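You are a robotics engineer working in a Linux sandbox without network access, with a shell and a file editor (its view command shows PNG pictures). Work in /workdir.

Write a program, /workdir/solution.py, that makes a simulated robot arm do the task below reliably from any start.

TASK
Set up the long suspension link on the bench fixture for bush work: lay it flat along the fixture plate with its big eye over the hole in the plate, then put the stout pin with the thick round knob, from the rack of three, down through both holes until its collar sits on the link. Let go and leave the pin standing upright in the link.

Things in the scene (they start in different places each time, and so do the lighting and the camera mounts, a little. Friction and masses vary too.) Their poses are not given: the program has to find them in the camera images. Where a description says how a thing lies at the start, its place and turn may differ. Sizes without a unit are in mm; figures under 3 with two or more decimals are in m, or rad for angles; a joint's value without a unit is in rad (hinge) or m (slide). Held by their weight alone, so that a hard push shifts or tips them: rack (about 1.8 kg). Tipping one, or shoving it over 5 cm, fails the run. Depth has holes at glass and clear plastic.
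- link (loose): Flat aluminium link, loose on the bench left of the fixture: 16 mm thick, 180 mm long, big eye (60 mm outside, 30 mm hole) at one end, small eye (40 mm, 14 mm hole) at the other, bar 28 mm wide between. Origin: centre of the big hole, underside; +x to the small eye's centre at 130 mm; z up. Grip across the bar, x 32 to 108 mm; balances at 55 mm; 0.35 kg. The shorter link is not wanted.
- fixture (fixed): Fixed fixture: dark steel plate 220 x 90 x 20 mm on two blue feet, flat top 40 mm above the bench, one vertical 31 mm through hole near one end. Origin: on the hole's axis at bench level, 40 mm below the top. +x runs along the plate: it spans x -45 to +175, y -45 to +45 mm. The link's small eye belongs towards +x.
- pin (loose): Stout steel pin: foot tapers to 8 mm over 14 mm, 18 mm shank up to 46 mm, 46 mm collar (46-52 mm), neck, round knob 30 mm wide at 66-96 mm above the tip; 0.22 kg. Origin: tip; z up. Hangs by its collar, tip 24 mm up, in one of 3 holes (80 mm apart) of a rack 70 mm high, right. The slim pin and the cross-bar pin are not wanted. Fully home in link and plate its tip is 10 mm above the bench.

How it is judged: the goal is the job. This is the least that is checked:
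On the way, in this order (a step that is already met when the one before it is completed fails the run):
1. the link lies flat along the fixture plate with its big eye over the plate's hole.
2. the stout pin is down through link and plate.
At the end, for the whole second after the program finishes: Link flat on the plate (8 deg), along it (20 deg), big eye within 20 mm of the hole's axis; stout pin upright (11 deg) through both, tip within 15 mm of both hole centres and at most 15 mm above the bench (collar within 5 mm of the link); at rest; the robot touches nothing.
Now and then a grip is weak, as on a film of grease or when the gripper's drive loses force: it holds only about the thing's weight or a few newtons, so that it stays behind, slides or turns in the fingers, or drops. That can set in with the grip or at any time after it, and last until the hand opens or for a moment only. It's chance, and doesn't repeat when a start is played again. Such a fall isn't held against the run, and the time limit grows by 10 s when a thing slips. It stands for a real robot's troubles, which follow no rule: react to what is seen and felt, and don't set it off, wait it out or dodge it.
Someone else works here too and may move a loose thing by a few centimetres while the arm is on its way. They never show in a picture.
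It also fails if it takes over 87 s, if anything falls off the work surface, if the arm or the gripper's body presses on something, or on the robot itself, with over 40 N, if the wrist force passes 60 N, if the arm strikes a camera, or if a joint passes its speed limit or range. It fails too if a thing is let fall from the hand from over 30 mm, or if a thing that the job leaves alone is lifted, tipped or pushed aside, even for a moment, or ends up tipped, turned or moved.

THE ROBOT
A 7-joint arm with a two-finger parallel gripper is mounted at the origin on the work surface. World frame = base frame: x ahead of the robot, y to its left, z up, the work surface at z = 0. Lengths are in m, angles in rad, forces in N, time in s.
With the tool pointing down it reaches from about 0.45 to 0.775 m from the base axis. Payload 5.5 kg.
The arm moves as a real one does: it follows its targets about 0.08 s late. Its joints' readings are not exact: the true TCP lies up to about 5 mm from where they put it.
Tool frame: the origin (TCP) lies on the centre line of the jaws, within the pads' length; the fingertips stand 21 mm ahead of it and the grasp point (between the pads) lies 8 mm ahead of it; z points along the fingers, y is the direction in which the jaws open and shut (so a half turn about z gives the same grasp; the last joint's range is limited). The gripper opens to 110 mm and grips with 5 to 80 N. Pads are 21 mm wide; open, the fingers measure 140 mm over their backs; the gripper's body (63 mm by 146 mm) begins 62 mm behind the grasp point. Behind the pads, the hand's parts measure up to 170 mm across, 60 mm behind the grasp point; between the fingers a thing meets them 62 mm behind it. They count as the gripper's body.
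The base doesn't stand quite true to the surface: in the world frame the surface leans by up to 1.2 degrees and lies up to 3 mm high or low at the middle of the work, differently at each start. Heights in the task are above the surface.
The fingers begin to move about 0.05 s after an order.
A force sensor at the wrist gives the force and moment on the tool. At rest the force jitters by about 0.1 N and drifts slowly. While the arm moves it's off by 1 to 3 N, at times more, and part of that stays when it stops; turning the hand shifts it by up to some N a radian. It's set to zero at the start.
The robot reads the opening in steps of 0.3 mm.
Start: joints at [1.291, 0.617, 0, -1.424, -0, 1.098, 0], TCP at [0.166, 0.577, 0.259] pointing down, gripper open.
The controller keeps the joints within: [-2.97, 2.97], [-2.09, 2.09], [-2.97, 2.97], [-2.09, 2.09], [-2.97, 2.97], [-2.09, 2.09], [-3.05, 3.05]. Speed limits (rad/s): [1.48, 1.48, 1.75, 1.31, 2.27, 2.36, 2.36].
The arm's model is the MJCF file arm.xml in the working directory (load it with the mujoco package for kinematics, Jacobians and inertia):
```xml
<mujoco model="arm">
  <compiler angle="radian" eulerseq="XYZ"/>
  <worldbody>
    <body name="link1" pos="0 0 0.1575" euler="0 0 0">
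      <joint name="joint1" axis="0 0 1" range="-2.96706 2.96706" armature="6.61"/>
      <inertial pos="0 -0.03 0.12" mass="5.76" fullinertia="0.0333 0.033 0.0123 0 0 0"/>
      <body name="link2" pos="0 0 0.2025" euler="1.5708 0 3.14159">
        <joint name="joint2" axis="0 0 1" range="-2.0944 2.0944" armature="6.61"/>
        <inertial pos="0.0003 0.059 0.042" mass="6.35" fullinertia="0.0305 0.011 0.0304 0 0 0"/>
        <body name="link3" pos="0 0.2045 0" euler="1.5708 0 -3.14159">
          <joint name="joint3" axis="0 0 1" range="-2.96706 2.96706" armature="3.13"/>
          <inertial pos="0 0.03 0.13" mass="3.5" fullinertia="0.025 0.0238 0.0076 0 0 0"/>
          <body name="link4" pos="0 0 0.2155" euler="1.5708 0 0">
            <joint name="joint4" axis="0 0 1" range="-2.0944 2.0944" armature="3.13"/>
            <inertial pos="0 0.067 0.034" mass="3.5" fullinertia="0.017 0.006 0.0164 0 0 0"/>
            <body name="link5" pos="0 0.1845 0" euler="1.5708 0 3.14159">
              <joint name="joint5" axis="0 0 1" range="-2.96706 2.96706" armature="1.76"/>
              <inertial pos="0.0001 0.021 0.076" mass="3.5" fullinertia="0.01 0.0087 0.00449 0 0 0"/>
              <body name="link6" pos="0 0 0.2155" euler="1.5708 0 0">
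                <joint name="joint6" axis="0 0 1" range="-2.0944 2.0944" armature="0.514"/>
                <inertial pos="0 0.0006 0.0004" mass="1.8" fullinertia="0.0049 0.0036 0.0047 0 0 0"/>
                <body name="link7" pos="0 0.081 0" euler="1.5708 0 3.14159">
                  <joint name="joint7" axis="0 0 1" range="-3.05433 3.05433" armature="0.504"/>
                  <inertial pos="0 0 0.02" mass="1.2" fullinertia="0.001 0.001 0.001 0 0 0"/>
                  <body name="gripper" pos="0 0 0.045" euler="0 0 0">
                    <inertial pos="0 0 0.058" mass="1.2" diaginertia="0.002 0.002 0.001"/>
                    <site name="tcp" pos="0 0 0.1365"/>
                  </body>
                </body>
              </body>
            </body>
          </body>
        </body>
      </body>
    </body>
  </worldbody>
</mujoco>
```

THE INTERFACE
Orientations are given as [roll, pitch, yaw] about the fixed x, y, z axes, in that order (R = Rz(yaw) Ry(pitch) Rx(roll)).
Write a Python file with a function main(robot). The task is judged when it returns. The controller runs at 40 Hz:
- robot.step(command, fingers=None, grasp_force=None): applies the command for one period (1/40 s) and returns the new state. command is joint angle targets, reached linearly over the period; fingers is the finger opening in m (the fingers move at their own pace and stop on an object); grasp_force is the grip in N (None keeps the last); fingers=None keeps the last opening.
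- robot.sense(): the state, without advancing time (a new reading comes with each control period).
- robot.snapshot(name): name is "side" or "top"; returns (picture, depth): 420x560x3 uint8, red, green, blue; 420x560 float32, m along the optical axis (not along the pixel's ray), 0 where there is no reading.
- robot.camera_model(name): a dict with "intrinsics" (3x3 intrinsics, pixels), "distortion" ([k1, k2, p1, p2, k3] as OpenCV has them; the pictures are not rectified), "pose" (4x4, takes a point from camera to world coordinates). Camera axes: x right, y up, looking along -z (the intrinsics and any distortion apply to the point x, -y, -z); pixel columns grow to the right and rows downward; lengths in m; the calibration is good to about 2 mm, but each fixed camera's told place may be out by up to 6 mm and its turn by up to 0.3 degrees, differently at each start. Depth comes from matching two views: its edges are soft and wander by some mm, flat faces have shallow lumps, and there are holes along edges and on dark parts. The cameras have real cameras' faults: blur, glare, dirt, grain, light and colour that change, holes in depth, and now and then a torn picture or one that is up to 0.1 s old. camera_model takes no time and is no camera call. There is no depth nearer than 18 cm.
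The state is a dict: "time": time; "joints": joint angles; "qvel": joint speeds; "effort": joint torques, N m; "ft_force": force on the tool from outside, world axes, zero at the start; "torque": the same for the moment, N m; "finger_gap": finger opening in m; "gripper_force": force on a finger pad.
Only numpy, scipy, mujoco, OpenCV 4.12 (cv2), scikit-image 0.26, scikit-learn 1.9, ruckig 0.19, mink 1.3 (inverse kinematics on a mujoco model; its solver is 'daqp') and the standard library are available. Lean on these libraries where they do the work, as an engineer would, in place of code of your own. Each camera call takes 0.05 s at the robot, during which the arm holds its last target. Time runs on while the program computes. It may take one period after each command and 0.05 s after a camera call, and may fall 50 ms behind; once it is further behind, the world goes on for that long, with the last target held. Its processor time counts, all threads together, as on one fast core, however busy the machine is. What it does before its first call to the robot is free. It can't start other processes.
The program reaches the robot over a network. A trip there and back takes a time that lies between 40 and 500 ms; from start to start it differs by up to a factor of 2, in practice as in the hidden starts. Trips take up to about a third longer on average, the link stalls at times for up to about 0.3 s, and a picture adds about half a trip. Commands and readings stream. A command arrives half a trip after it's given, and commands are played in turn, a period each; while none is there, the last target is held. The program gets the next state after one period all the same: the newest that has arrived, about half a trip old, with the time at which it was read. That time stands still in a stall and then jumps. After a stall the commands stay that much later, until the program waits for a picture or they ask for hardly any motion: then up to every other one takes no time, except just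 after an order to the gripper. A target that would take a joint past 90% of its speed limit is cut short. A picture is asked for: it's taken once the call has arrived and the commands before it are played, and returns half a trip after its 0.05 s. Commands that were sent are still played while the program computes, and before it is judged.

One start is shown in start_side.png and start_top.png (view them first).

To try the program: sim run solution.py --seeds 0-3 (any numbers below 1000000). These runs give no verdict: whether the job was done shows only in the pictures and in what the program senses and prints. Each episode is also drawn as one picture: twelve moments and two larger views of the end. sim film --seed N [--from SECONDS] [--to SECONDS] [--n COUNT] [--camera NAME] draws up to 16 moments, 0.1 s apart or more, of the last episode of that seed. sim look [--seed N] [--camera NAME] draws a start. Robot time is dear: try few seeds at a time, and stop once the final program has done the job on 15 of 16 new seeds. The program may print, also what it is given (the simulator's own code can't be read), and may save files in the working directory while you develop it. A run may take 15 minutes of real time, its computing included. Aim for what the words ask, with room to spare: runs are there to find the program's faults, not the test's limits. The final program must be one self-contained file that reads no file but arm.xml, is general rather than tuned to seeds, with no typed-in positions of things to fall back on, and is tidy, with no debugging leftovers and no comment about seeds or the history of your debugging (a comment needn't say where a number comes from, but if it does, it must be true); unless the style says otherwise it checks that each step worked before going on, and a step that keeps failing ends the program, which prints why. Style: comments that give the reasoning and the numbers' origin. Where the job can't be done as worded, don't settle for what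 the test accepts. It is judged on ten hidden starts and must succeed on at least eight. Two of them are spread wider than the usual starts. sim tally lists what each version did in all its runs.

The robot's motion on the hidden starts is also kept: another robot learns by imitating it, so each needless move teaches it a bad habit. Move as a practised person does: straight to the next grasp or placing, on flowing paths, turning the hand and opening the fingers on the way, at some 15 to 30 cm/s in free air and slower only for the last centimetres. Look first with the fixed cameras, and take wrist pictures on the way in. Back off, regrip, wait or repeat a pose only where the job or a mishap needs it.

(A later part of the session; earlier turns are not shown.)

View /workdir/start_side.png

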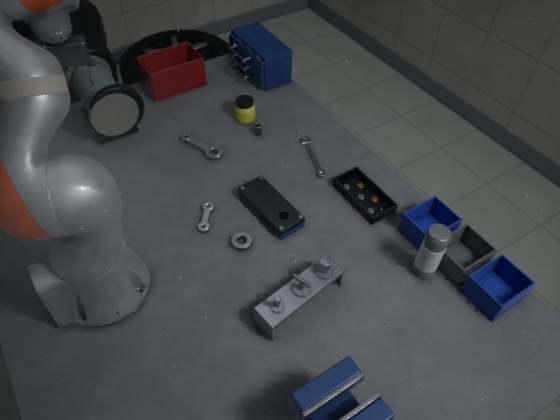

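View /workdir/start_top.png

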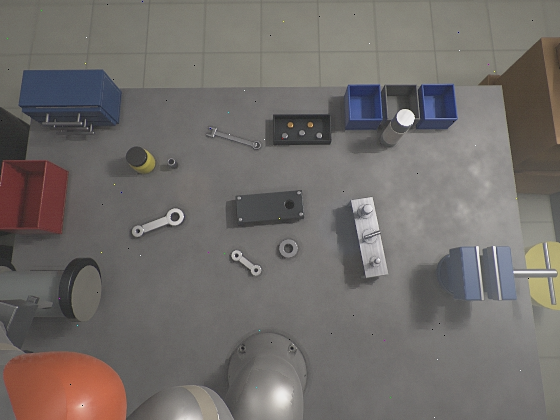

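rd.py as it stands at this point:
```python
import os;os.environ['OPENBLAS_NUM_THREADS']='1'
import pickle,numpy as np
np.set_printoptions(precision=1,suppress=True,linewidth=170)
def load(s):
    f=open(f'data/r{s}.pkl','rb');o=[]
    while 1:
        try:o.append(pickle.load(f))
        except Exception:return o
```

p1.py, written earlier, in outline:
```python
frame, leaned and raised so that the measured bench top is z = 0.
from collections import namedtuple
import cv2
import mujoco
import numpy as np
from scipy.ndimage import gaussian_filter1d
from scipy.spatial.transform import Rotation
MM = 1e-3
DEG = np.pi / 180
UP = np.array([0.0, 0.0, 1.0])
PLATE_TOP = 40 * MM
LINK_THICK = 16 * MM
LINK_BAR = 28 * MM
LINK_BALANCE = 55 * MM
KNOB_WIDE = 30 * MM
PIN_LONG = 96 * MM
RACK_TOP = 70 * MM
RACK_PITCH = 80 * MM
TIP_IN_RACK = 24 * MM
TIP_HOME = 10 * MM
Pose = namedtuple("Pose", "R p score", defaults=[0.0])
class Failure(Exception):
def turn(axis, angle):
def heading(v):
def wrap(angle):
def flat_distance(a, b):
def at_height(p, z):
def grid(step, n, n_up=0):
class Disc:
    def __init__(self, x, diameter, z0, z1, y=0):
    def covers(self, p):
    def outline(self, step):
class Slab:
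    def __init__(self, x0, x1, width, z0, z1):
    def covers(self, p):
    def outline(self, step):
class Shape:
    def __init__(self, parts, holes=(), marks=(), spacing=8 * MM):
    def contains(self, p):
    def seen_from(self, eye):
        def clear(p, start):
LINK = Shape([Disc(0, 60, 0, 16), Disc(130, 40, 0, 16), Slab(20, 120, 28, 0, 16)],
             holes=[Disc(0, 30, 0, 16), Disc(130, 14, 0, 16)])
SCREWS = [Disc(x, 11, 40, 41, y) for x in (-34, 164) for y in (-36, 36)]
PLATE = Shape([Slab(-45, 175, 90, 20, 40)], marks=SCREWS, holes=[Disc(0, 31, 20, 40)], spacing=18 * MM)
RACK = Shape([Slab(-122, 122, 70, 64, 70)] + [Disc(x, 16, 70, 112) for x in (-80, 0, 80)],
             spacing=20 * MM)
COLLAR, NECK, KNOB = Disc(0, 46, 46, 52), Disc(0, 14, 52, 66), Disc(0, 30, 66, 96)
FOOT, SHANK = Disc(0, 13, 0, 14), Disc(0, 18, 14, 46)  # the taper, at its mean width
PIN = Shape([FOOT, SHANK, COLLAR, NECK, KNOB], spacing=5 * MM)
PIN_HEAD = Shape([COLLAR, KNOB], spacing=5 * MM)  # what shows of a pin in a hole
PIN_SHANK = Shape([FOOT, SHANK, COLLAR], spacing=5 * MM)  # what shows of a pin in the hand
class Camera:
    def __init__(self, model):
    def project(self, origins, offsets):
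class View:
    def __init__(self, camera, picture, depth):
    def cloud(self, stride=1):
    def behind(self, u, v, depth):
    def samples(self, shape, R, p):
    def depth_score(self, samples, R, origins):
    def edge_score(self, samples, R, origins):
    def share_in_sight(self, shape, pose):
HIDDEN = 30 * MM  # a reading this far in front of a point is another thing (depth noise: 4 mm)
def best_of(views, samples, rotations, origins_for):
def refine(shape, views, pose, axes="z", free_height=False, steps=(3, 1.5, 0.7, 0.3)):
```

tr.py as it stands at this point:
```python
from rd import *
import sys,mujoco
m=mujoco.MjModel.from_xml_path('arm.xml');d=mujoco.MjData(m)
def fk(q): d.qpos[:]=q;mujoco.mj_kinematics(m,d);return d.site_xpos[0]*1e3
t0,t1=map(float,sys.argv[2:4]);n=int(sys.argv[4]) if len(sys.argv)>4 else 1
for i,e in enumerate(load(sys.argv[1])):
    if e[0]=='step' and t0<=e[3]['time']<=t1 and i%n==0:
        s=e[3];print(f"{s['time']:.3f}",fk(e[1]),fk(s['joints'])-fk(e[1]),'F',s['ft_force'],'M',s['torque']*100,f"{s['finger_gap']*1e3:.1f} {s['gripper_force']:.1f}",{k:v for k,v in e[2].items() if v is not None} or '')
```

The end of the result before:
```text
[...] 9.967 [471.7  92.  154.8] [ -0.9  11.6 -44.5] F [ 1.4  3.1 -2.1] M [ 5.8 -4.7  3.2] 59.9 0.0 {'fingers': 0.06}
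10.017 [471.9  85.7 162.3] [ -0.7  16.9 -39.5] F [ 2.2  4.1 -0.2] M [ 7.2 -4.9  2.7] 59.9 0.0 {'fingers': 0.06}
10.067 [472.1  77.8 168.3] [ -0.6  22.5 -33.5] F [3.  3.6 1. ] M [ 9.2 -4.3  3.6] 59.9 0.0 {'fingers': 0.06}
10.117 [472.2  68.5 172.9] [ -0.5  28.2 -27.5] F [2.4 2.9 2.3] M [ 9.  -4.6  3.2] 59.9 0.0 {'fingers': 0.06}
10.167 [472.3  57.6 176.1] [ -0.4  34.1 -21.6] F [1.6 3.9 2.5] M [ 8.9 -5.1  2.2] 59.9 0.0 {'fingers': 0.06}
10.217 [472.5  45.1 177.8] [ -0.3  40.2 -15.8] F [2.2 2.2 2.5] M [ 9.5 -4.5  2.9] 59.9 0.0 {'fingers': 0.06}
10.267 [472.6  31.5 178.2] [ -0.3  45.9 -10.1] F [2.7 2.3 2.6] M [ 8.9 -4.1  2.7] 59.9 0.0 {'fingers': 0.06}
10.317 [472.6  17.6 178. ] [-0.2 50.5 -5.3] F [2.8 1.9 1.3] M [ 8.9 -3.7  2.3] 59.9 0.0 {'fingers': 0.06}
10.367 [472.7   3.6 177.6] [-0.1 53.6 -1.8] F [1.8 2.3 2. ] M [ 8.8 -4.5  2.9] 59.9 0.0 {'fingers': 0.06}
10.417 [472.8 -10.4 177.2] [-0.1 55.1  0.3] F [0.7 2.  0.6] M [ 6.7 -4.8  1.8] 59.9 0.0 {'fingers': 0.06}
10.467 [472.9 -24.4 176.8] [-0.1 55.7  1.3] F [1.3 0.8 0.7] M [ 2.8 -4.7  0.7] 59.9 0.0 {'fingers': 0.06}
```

```bash
cd /workdir; cat > t5.py <<'E'
from rd import *
from p1 import *
rows=[]
for s in (1,4,5):
    L=load(s);S=[e for e in L if e[0]=='snap'];X=S[-1][3];P=X['poses'];P=P+[P[-1]]
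    for j,n in enumerate(('top','side')):
        c=Camera(L[0][1][n]);c.R,c.p=X['cams'][n];r=[]
        for i in range(5):
            im=S[2+2*i+j][2][0];u,v,_=c.project(P[i][1][None]-.02*UP,np.zeros((1,3)))
            im=cv2.getRectSubPix(im,(110,90),(round(u.item())+.5,round(v.item())+.5))
            im=np.clip(im*(250/np.percentile(im,99.5)),0,255).astype('uint8')
            r.append(cv2.resize(im[...,::-1],None,fx=3,fy=3,interpolation=cv2.INTER_CUBIC))
        rows.append(np.hstack(r))
cv2.imwrite('a.png',np.vstack(rows))
E
python t5.py; python tr.py 4 16.5 17.6 1
```

View /workdir/a.png

```text
16.517 [ 583.  -115.4  107.6] [-0.   0.   1.1] F [-0.6  3.7 -1.7] M [10.4 -0.6  2.5] 29.8 9.9 
16.533 [ 583.  -115.4  107.4] [-0.   0.   1.2] F [-0.5  3.7 -1.8] M [11.3 -1.5  3. ] 29.8 9.9 
16.567 [ 583.  -115.4  107.2] [-0.   0.   1.1] F [-0.5  3.7 -1.7] M [10.8 -0.7  2.1] 29.8 9.9 
16.592 [ 583.  -115.4  107. ] [-0.   0.   1.1] F [-0.3  3.5 -1.9] M [11.1 -0.6  2.1] 29.8 9.9 
16.608 [ 583.  -115.4  106.8] [-0.   0.   1.2] F [-0.1  3.6 -1.9] M [10.8 -0.   2.6] 29.8 9.9 
16.633 [ 583.  -115.4  106.6] [-0.   0.   1.2] F [-0.1  3.8 -1.8] M [10.9 -1.   2.6] 29.8 9.9 
16.658 [ 583.  -115.4  106.4] [-0.   0.   1.2] F [-0.4  3.8 -1.8] M [11.2 -0.8  2.5] 29.8 9.9 
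16.683 [ 583.  -115.4  106.2] [-0.   0.   1.2] F [-0.2  3.8 -1.6] M [10.9 -0.7  2.9] 29.8 9.9 
16.708 [ 583.  -115.4  106. ] [-0.   0.   1.2] F [-0.2  3.8 -1.7] M [11.3 -1.   2.5] 29.8 9.9 
16.742 [ 583.  -115.4  105.8] [-0.   0.   1.1] F [-0.3  4.  -1.9] M [11.5 -1.   2.6] 29.8 9.9 
16.767 [ 583.  -115.4  105.6] [-0.1  0.   1.1] F [-0.1  3.9 -1.8] M [11.3 -1.6  2.9] 29.8 9.9 
16.792 [ 583.  -115.4  105.4] [-0.   0.   1.1] F [-0.6  3.9 -1.6] M [10.5 -1.2  2.8] 29.8 9.9 
16.808 [ 583.  -115.4  105.2] [-0.   0.   1.2] F [-0.6  3.8 -1.5] M [10.9 -0.3  2.7] 29.8 9.9 
16.833 [ 583.  -115.4  105. ] [-0.   0.   1.2] F [-0.6  3.8 -1.6] M [10.4 -0.   2.8] 29.8 9.9 
16.858 [ 583.  -115.4  104.8] [-0.   0.   1.2] F [-0.3  4.  -1.7] M [10.  -0.5  2.4] 29.8 9.9 
16.883 [ 583.  -115.4  104.6] [-0.   0.   1.2] F [-0.6  4.1 -1.7] M [10.1 -0.3  2.5] 29.8 9.9 
16.908 [ 583.  -115.4  104.4] [-0.   0.   1.2] F [-0.5  3.7 -1.7] M [ 9.9 -0.   2.8] 29.8 9.9 
16.933 [ 583.  -115.4  104.2] [-0.   0.   1.2] F [-0.4  3.8 -1.4] M [11.  -1.   2.4] 29.8 9.9 
16.967 [ 583.  -115.4  104. ] [-0.   0.   1.1] F [-0.7  3.8 -1.5] M [10.3 -0.   2.7] 29.8 9.9 
16.983 [ 583.  -115.4  103.8] [-0.   0.   1.2] F [-0.6  3.7 -1.5] M [10.6 -0.3  2.9] 29.8 9.9 
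17.017 [ 582.9 -115.4  103.6] [-0.   0.   1.1] F [-0.3  3.8 -1.7] M [10.2  0.1  2.4] 29.8 9.9 
17.042 [ 582.9 -115.4  103.4] [-0.1  0.   1.1] F [-0.4  4.1 -1.5] M [11.  -0.5  2.8] 29.8 9.9 
17.058 [ 582.9 -115.4  103.2] [-0.   0.   1.2] F [-0.5  3.9 -1.8] M [10.9 -0.5  3.7] 29.8 9.9 
17.092 [ 582.9 -115.4  103. ] [-0.   0.   1.1] F [-0.4  4.  -1.7] M [10.6  0.6  2.4] 29.8 9.9 
17.108 [ 582.9 -115.4  102.8] [-0.   0.   1.2] F [-0.7  3.9 -1.7] M [10.8 -0.2  3.1] 29.8 9.9 
17.133 [ 582.9 -115.4  102.6] [-0.   0.   1.2] F [-0.7  3.7 -1.6] M [11.2  0.   3.4] 29.8 9.9 
17.158 [ 582.9 -115.4  102.4] [-0.   0.   1.2] F [-0.8  4.  -1.5] M [10.5  0.2  2.6] 29.8 9.9 
17.183 [ 582.9 -115.4  102.2] [-0.   0.   1.2] F [-0.7  4.1 -1.5] M [10.1  0.1  3.6] 29.8 9.9 
17.208 [ 582.9 -115.4  102. ] [-0.   0.   1.2] F [-1.   3.2  2.5] M [1.  3.2 3. ] 29.8 9.9 
17.242 [ 582.9 -115.4  101.8] [ 0.  -0.   1.2] F [-1.1  2.5  6.4] M [ 0.8 17.6  3.1] 29.8 9.9 
17.267 [ 582.9 -115.4  101.8] [ 0.1 -0.1  1.1] F [-1.6  2.1  7.9] M [-5.5 19.   3.1] 29.8 10.0 
17.292 [ 582.9 -115.4  101.8] [ 0.1 -0.1  1. ] F [-3.4  2.8 14.5] M [ 5.9 47.9  3.7] 29.8 10.0 
17.308 [ 582.9 -115.4  101.8] [ 0.1 -0.1  0.9] F [-4.8  3.3 18.7] M [ 9.  71.3  3.1] 29.8 10.0 
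17.342 [ 582.9 -115.4  101.8] [ 0.2 -0.1  0.8] F [-5.5  4.1 22.3] M [15.  85.5  2.6] 29.8 10.0 
17.358 [ 582.9 -115.4  101.8] [ 0.2 -0.1  0.8] F [-5.3  3.7 21. ] M [12.7 85.7  4.9] 29.8 10.0 
17.383 [ 582.9 -115.4  101.8] [ 0.2 -0.1  0.7] F [-5.4  3.7 21.2] M [ 5.3 83.2  3.9] 29.8 10.0 
17.417 [ 582.9 -115.4  101.8] [ 0.2 -0.1  0.6] F [-5.8  3.9 21.9] M [16.1 90.   4.3] 29.8 10.0 
17.442 [ 582.9 -115.4  101.8] [ 0.2 -0.1  0.6] F [-6.1  3.9 22.8] M [15.  96.8  4.5] 29.8 10.0 
17.467 [ 582.9 -115.4  101.8] [ 0.2 -0.1  0.6] F [-6.   3.9 22.7] M [15.6 97.1  4.8] 29.8 10.0 
17.492 [ 582.9 -115.4  101.8] [ 0.2 -0.1  0.6] F [-5.9  3.9 22.4] M [14.6 97.4  5.2] 29.8 10.0 
17.508 [ 582.9 -115.4  101.8] [ 0.2 -0.1  0.6] F [-6.   3.9 22.6] M [15.1 96.8  4.4] 29.8 10.0 
17.533 [ 582.9 -115.4  101.8] [ 0.2 -0.1  0.6] F [-6.   3.9 22.5] M [15.7 96.8  5.1] 29.8 10.0 
17.567 [ 582.9 -115.4  101.8] [ 0.2 -0.1  0.6] F [-6.1  3.8 22.3] M [15.3 96.7  4.3] 29.8 10.0 {'fingers': 0.055}
17.592 [ 582.9 -115.4  101.8] [ 0.2 -0.1  0.6] F [-6.   3.9 22.3] M [14.5 97.   4.3] 29.8 10.0
```

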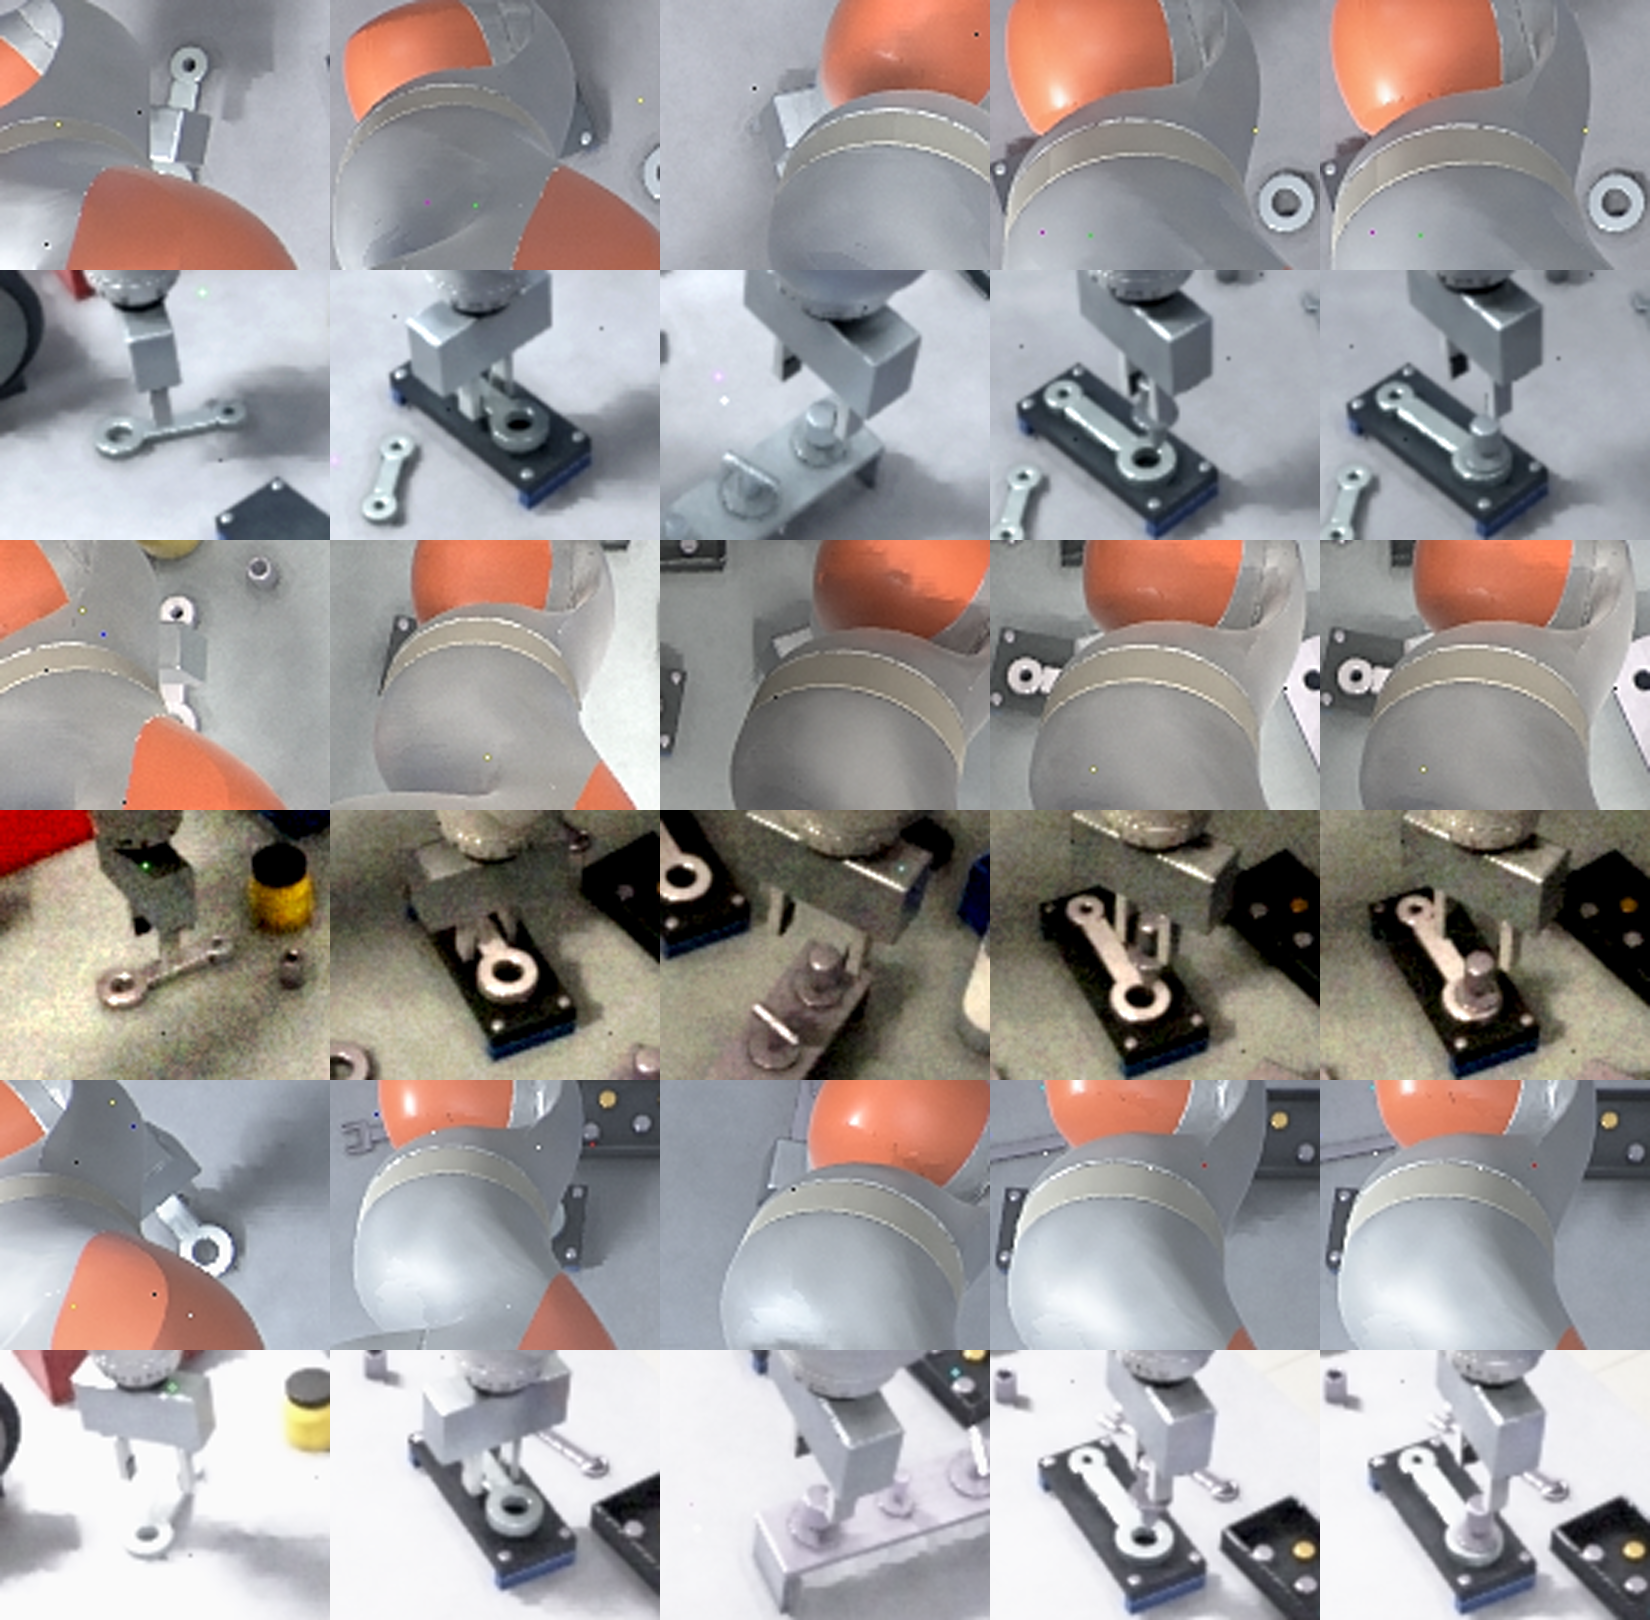

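```bash
cd /workdir; cat > t6.py <<'E'
from rd import *
from p1 import *
DOWN=np.diag([-1.,1,-1])
D=[]
for s in (1,4,5):
    L=load(s);S=[e for e in L if e[0]=='snap'];X=S[-1][3];P=X['poses']
    c=Camera(L[0][1]['side']);c.R,c.p=X['cams']['side']
    for i in range(4):D.append((s,i,View(c,*S[3+2*i][2]),P[i],X))
def fit(w,l,z0,z1,pr=False):
    sh=Shape([Slab(-w/2,w/2,l,z0,z1)],spacing=10*MM);sc=[]
    for s,i,v,(R,p),X in D:
        q=refine(sh,[v],Pose(R@DOWN,p),axes='',free_height=True)
        sc.append(v.edge_score(v.samples(sh,q.R,q.p),q.R,q.p[None])[0])
        if pr:print(s,i,(q.p-p)*1e3,'cam',(q.p-p)@v.camera.R*1e3,round(q.score,2))
    return np.mean(sc)
x=[50,146,62,134]
for it in range(2):
  for k in range(4):
    r={d:fit(*[a+d*(j==k) for j,a in enumerate(x)]) for d in (-8,-4,-2,0,2,4,8,12)};x[k]+=max(r,key=r.get);print(x,np.array(list(r.values()))*100)
fit(*x,True)
f=lambda p,o:f'{(p.p-o)*1e3} {heading(p.R[:,0])/DEG:.1f} s={p.score:.2f}'
for s,i,v,(R,p),X in D:
    pl,lk,pin=[Pose(*X[k]) for k in('pl','lk','pin')]
    if i==0:print(s,'link',f(refine(LINK,[v],lk),lk.p))
    if i==1:
        for fh in (0,1):print(' held',f(refine(LINK,[v],Pose(pl.R,pl.p+.052*UP),axes='',free_height=fh),pl.p+.052*UP),'plate',f(refine(PLATE,[v],pl),pl.p))
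    if i==2:print(' pin',f(refine(PIN_HEAD,[v],pin,axes=''),pin.p))
    if i>=2:print(' laid',f(refine(LINK,[v],Pose(pl.R,pl.p+.04*UP)),pl.p))
    if i==3:print(' pinheld',f(refine(PIN_SHANK,[v],Pose(pl.R,p-.085*UP),axes=''),p-.085*UP))
E
python t6.py
```

```text
[46, 146, 62, 134] [56.4 56.8 55.4 52.4 50.2 48.  45.5 43. ]
[46, 142, 62, 134] [56.1 58.  57.4 56.8 54.4 52.7 49.8 47.8]
[46, 142, 66, 134] [47.1 53.  54.9 58.  60.1 61.  55.8 44.4]
[46, 142, 66, 134] [45.1 55.8 59.4 61.  60.1 57.8 52.6 45.2]
[46, 142, 66, 134] [57.3 58.6 60.3 61.  60.7 59.1 53.6 49.2]
[46, 144, 66, 134] [53.2 57.4 59.1 61.  61.1 60.6 55.9 53.5]
[46, 144, 66, 134] [52.6 57.4 60.1 61.1 59.5 56.5 45.9 38.8]
[46, 144, 66, 134] [45.5 55.9 59.3 61.1 60.  57.5 52.3 44.4]
1 0 [-5.7 -4.9 -0.7] cam [-2.3  5.9 -4.1] 1.19
1 1 [-7.9 -0.8 -0.7] cam [-6.3  4.2 -2.6] 1.34
1 2 [-6.4  3.  -2.6] cam [-7.   2.3  1.5] 1.45
1 3 [-9.3 -1.4 -1.5] cam [-7.2  5.6 -2.7] 1.35
4 0 [-10.  -4.  -2.] cam [-5.8  8.3 -4.2] 0.85
4 1 [-7.8 -3.7 -0.8] cam [-4.2  6.3 -4.2] 0.83
4 2 [-8.5 -0.7 -5. ] cam [-6.5  7.5  0.4] 1.2
4 3 [-9.7 -0.8 -4.9] cam [-7.4  8.  -0.2] 0.88
5 0 [-6.6 -0.8 -2.9] cam [-5.1  5.1 -0.4] 1.33
5 1 [-5.3 -0.5 -3. ] cam [-4.2  4.4  0.3] 1.3
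5 2 [-3.5 -1.7 -0.5] cam [-2.1  2.9 -1.7] 1.36
5 3 [-4.8 -3.3 -2.4] cam [-2.3  5.6 -1.6] 1.0
1 link [-2.1 -0.9  0. ] -14.6 s=1.15
 held [-10.3   6.7   0. ] 102.8 s=1.09 plate [-0.4  1.3  0. ] 103.1 s=0.75
 held [-9.1  7.  -2.7] 102.8 s=1.15 plate [-0.4  1.3  0. ] 103.1 s=0.75
 pin [-1.1  1.1  0. ] 0.0 s=0.87
 laid [-11.2   5.9  40. ] 102.2 s=1.34
 laid [-10.2   5.1  40. ] 102.2 s=1.37
 pinheld [1.5 2.7 0. ] 102.8 s=0.86
4 link [-5.2 -3.   0. ] -1.0 s=0.91
 held [-7.5  6.   0. ] 78.2 s=1.11 plate [-2.   1.1  0. ] 78.9 s=0.58
 held [-5.6  7.9 -4.9] 78.2 s=1.22 plate [-2.   1.1  0. ] 78.9 s=0.58
 pin [1.  3.7 0. ] 0.0 s=0.84
 laid [-7.5  5.  40. ] 78.2 s=1.29
 laid [-8.8  5.8 40. ] 77.3 s=1.12
 pinheld [0. 5. 0.] 78.2 s=0.94
5 link [-1.  -0.6  0. ] 42.1 s=1.12
 held [-5.3  3.   0. ] 83.9 s=1.36 plate [1.3 1.3 0. ] 84.2 s=0.97
 held [-3.5  5.1 -2.8] 83.9 s=1.44 plate [1.3 1.3 0. ] 84.2 s=0.97
 pin [-4.4 -9.   0. ] 0.0 s=0.80
 laid [-2.9  9.6 40. ] 85.7 s=0.09
 laid [-3.9  4.8 40. ] 83.5 s=1.39
 pinheld [1.8 3.3 0. ] 83.9 s=0.96
```

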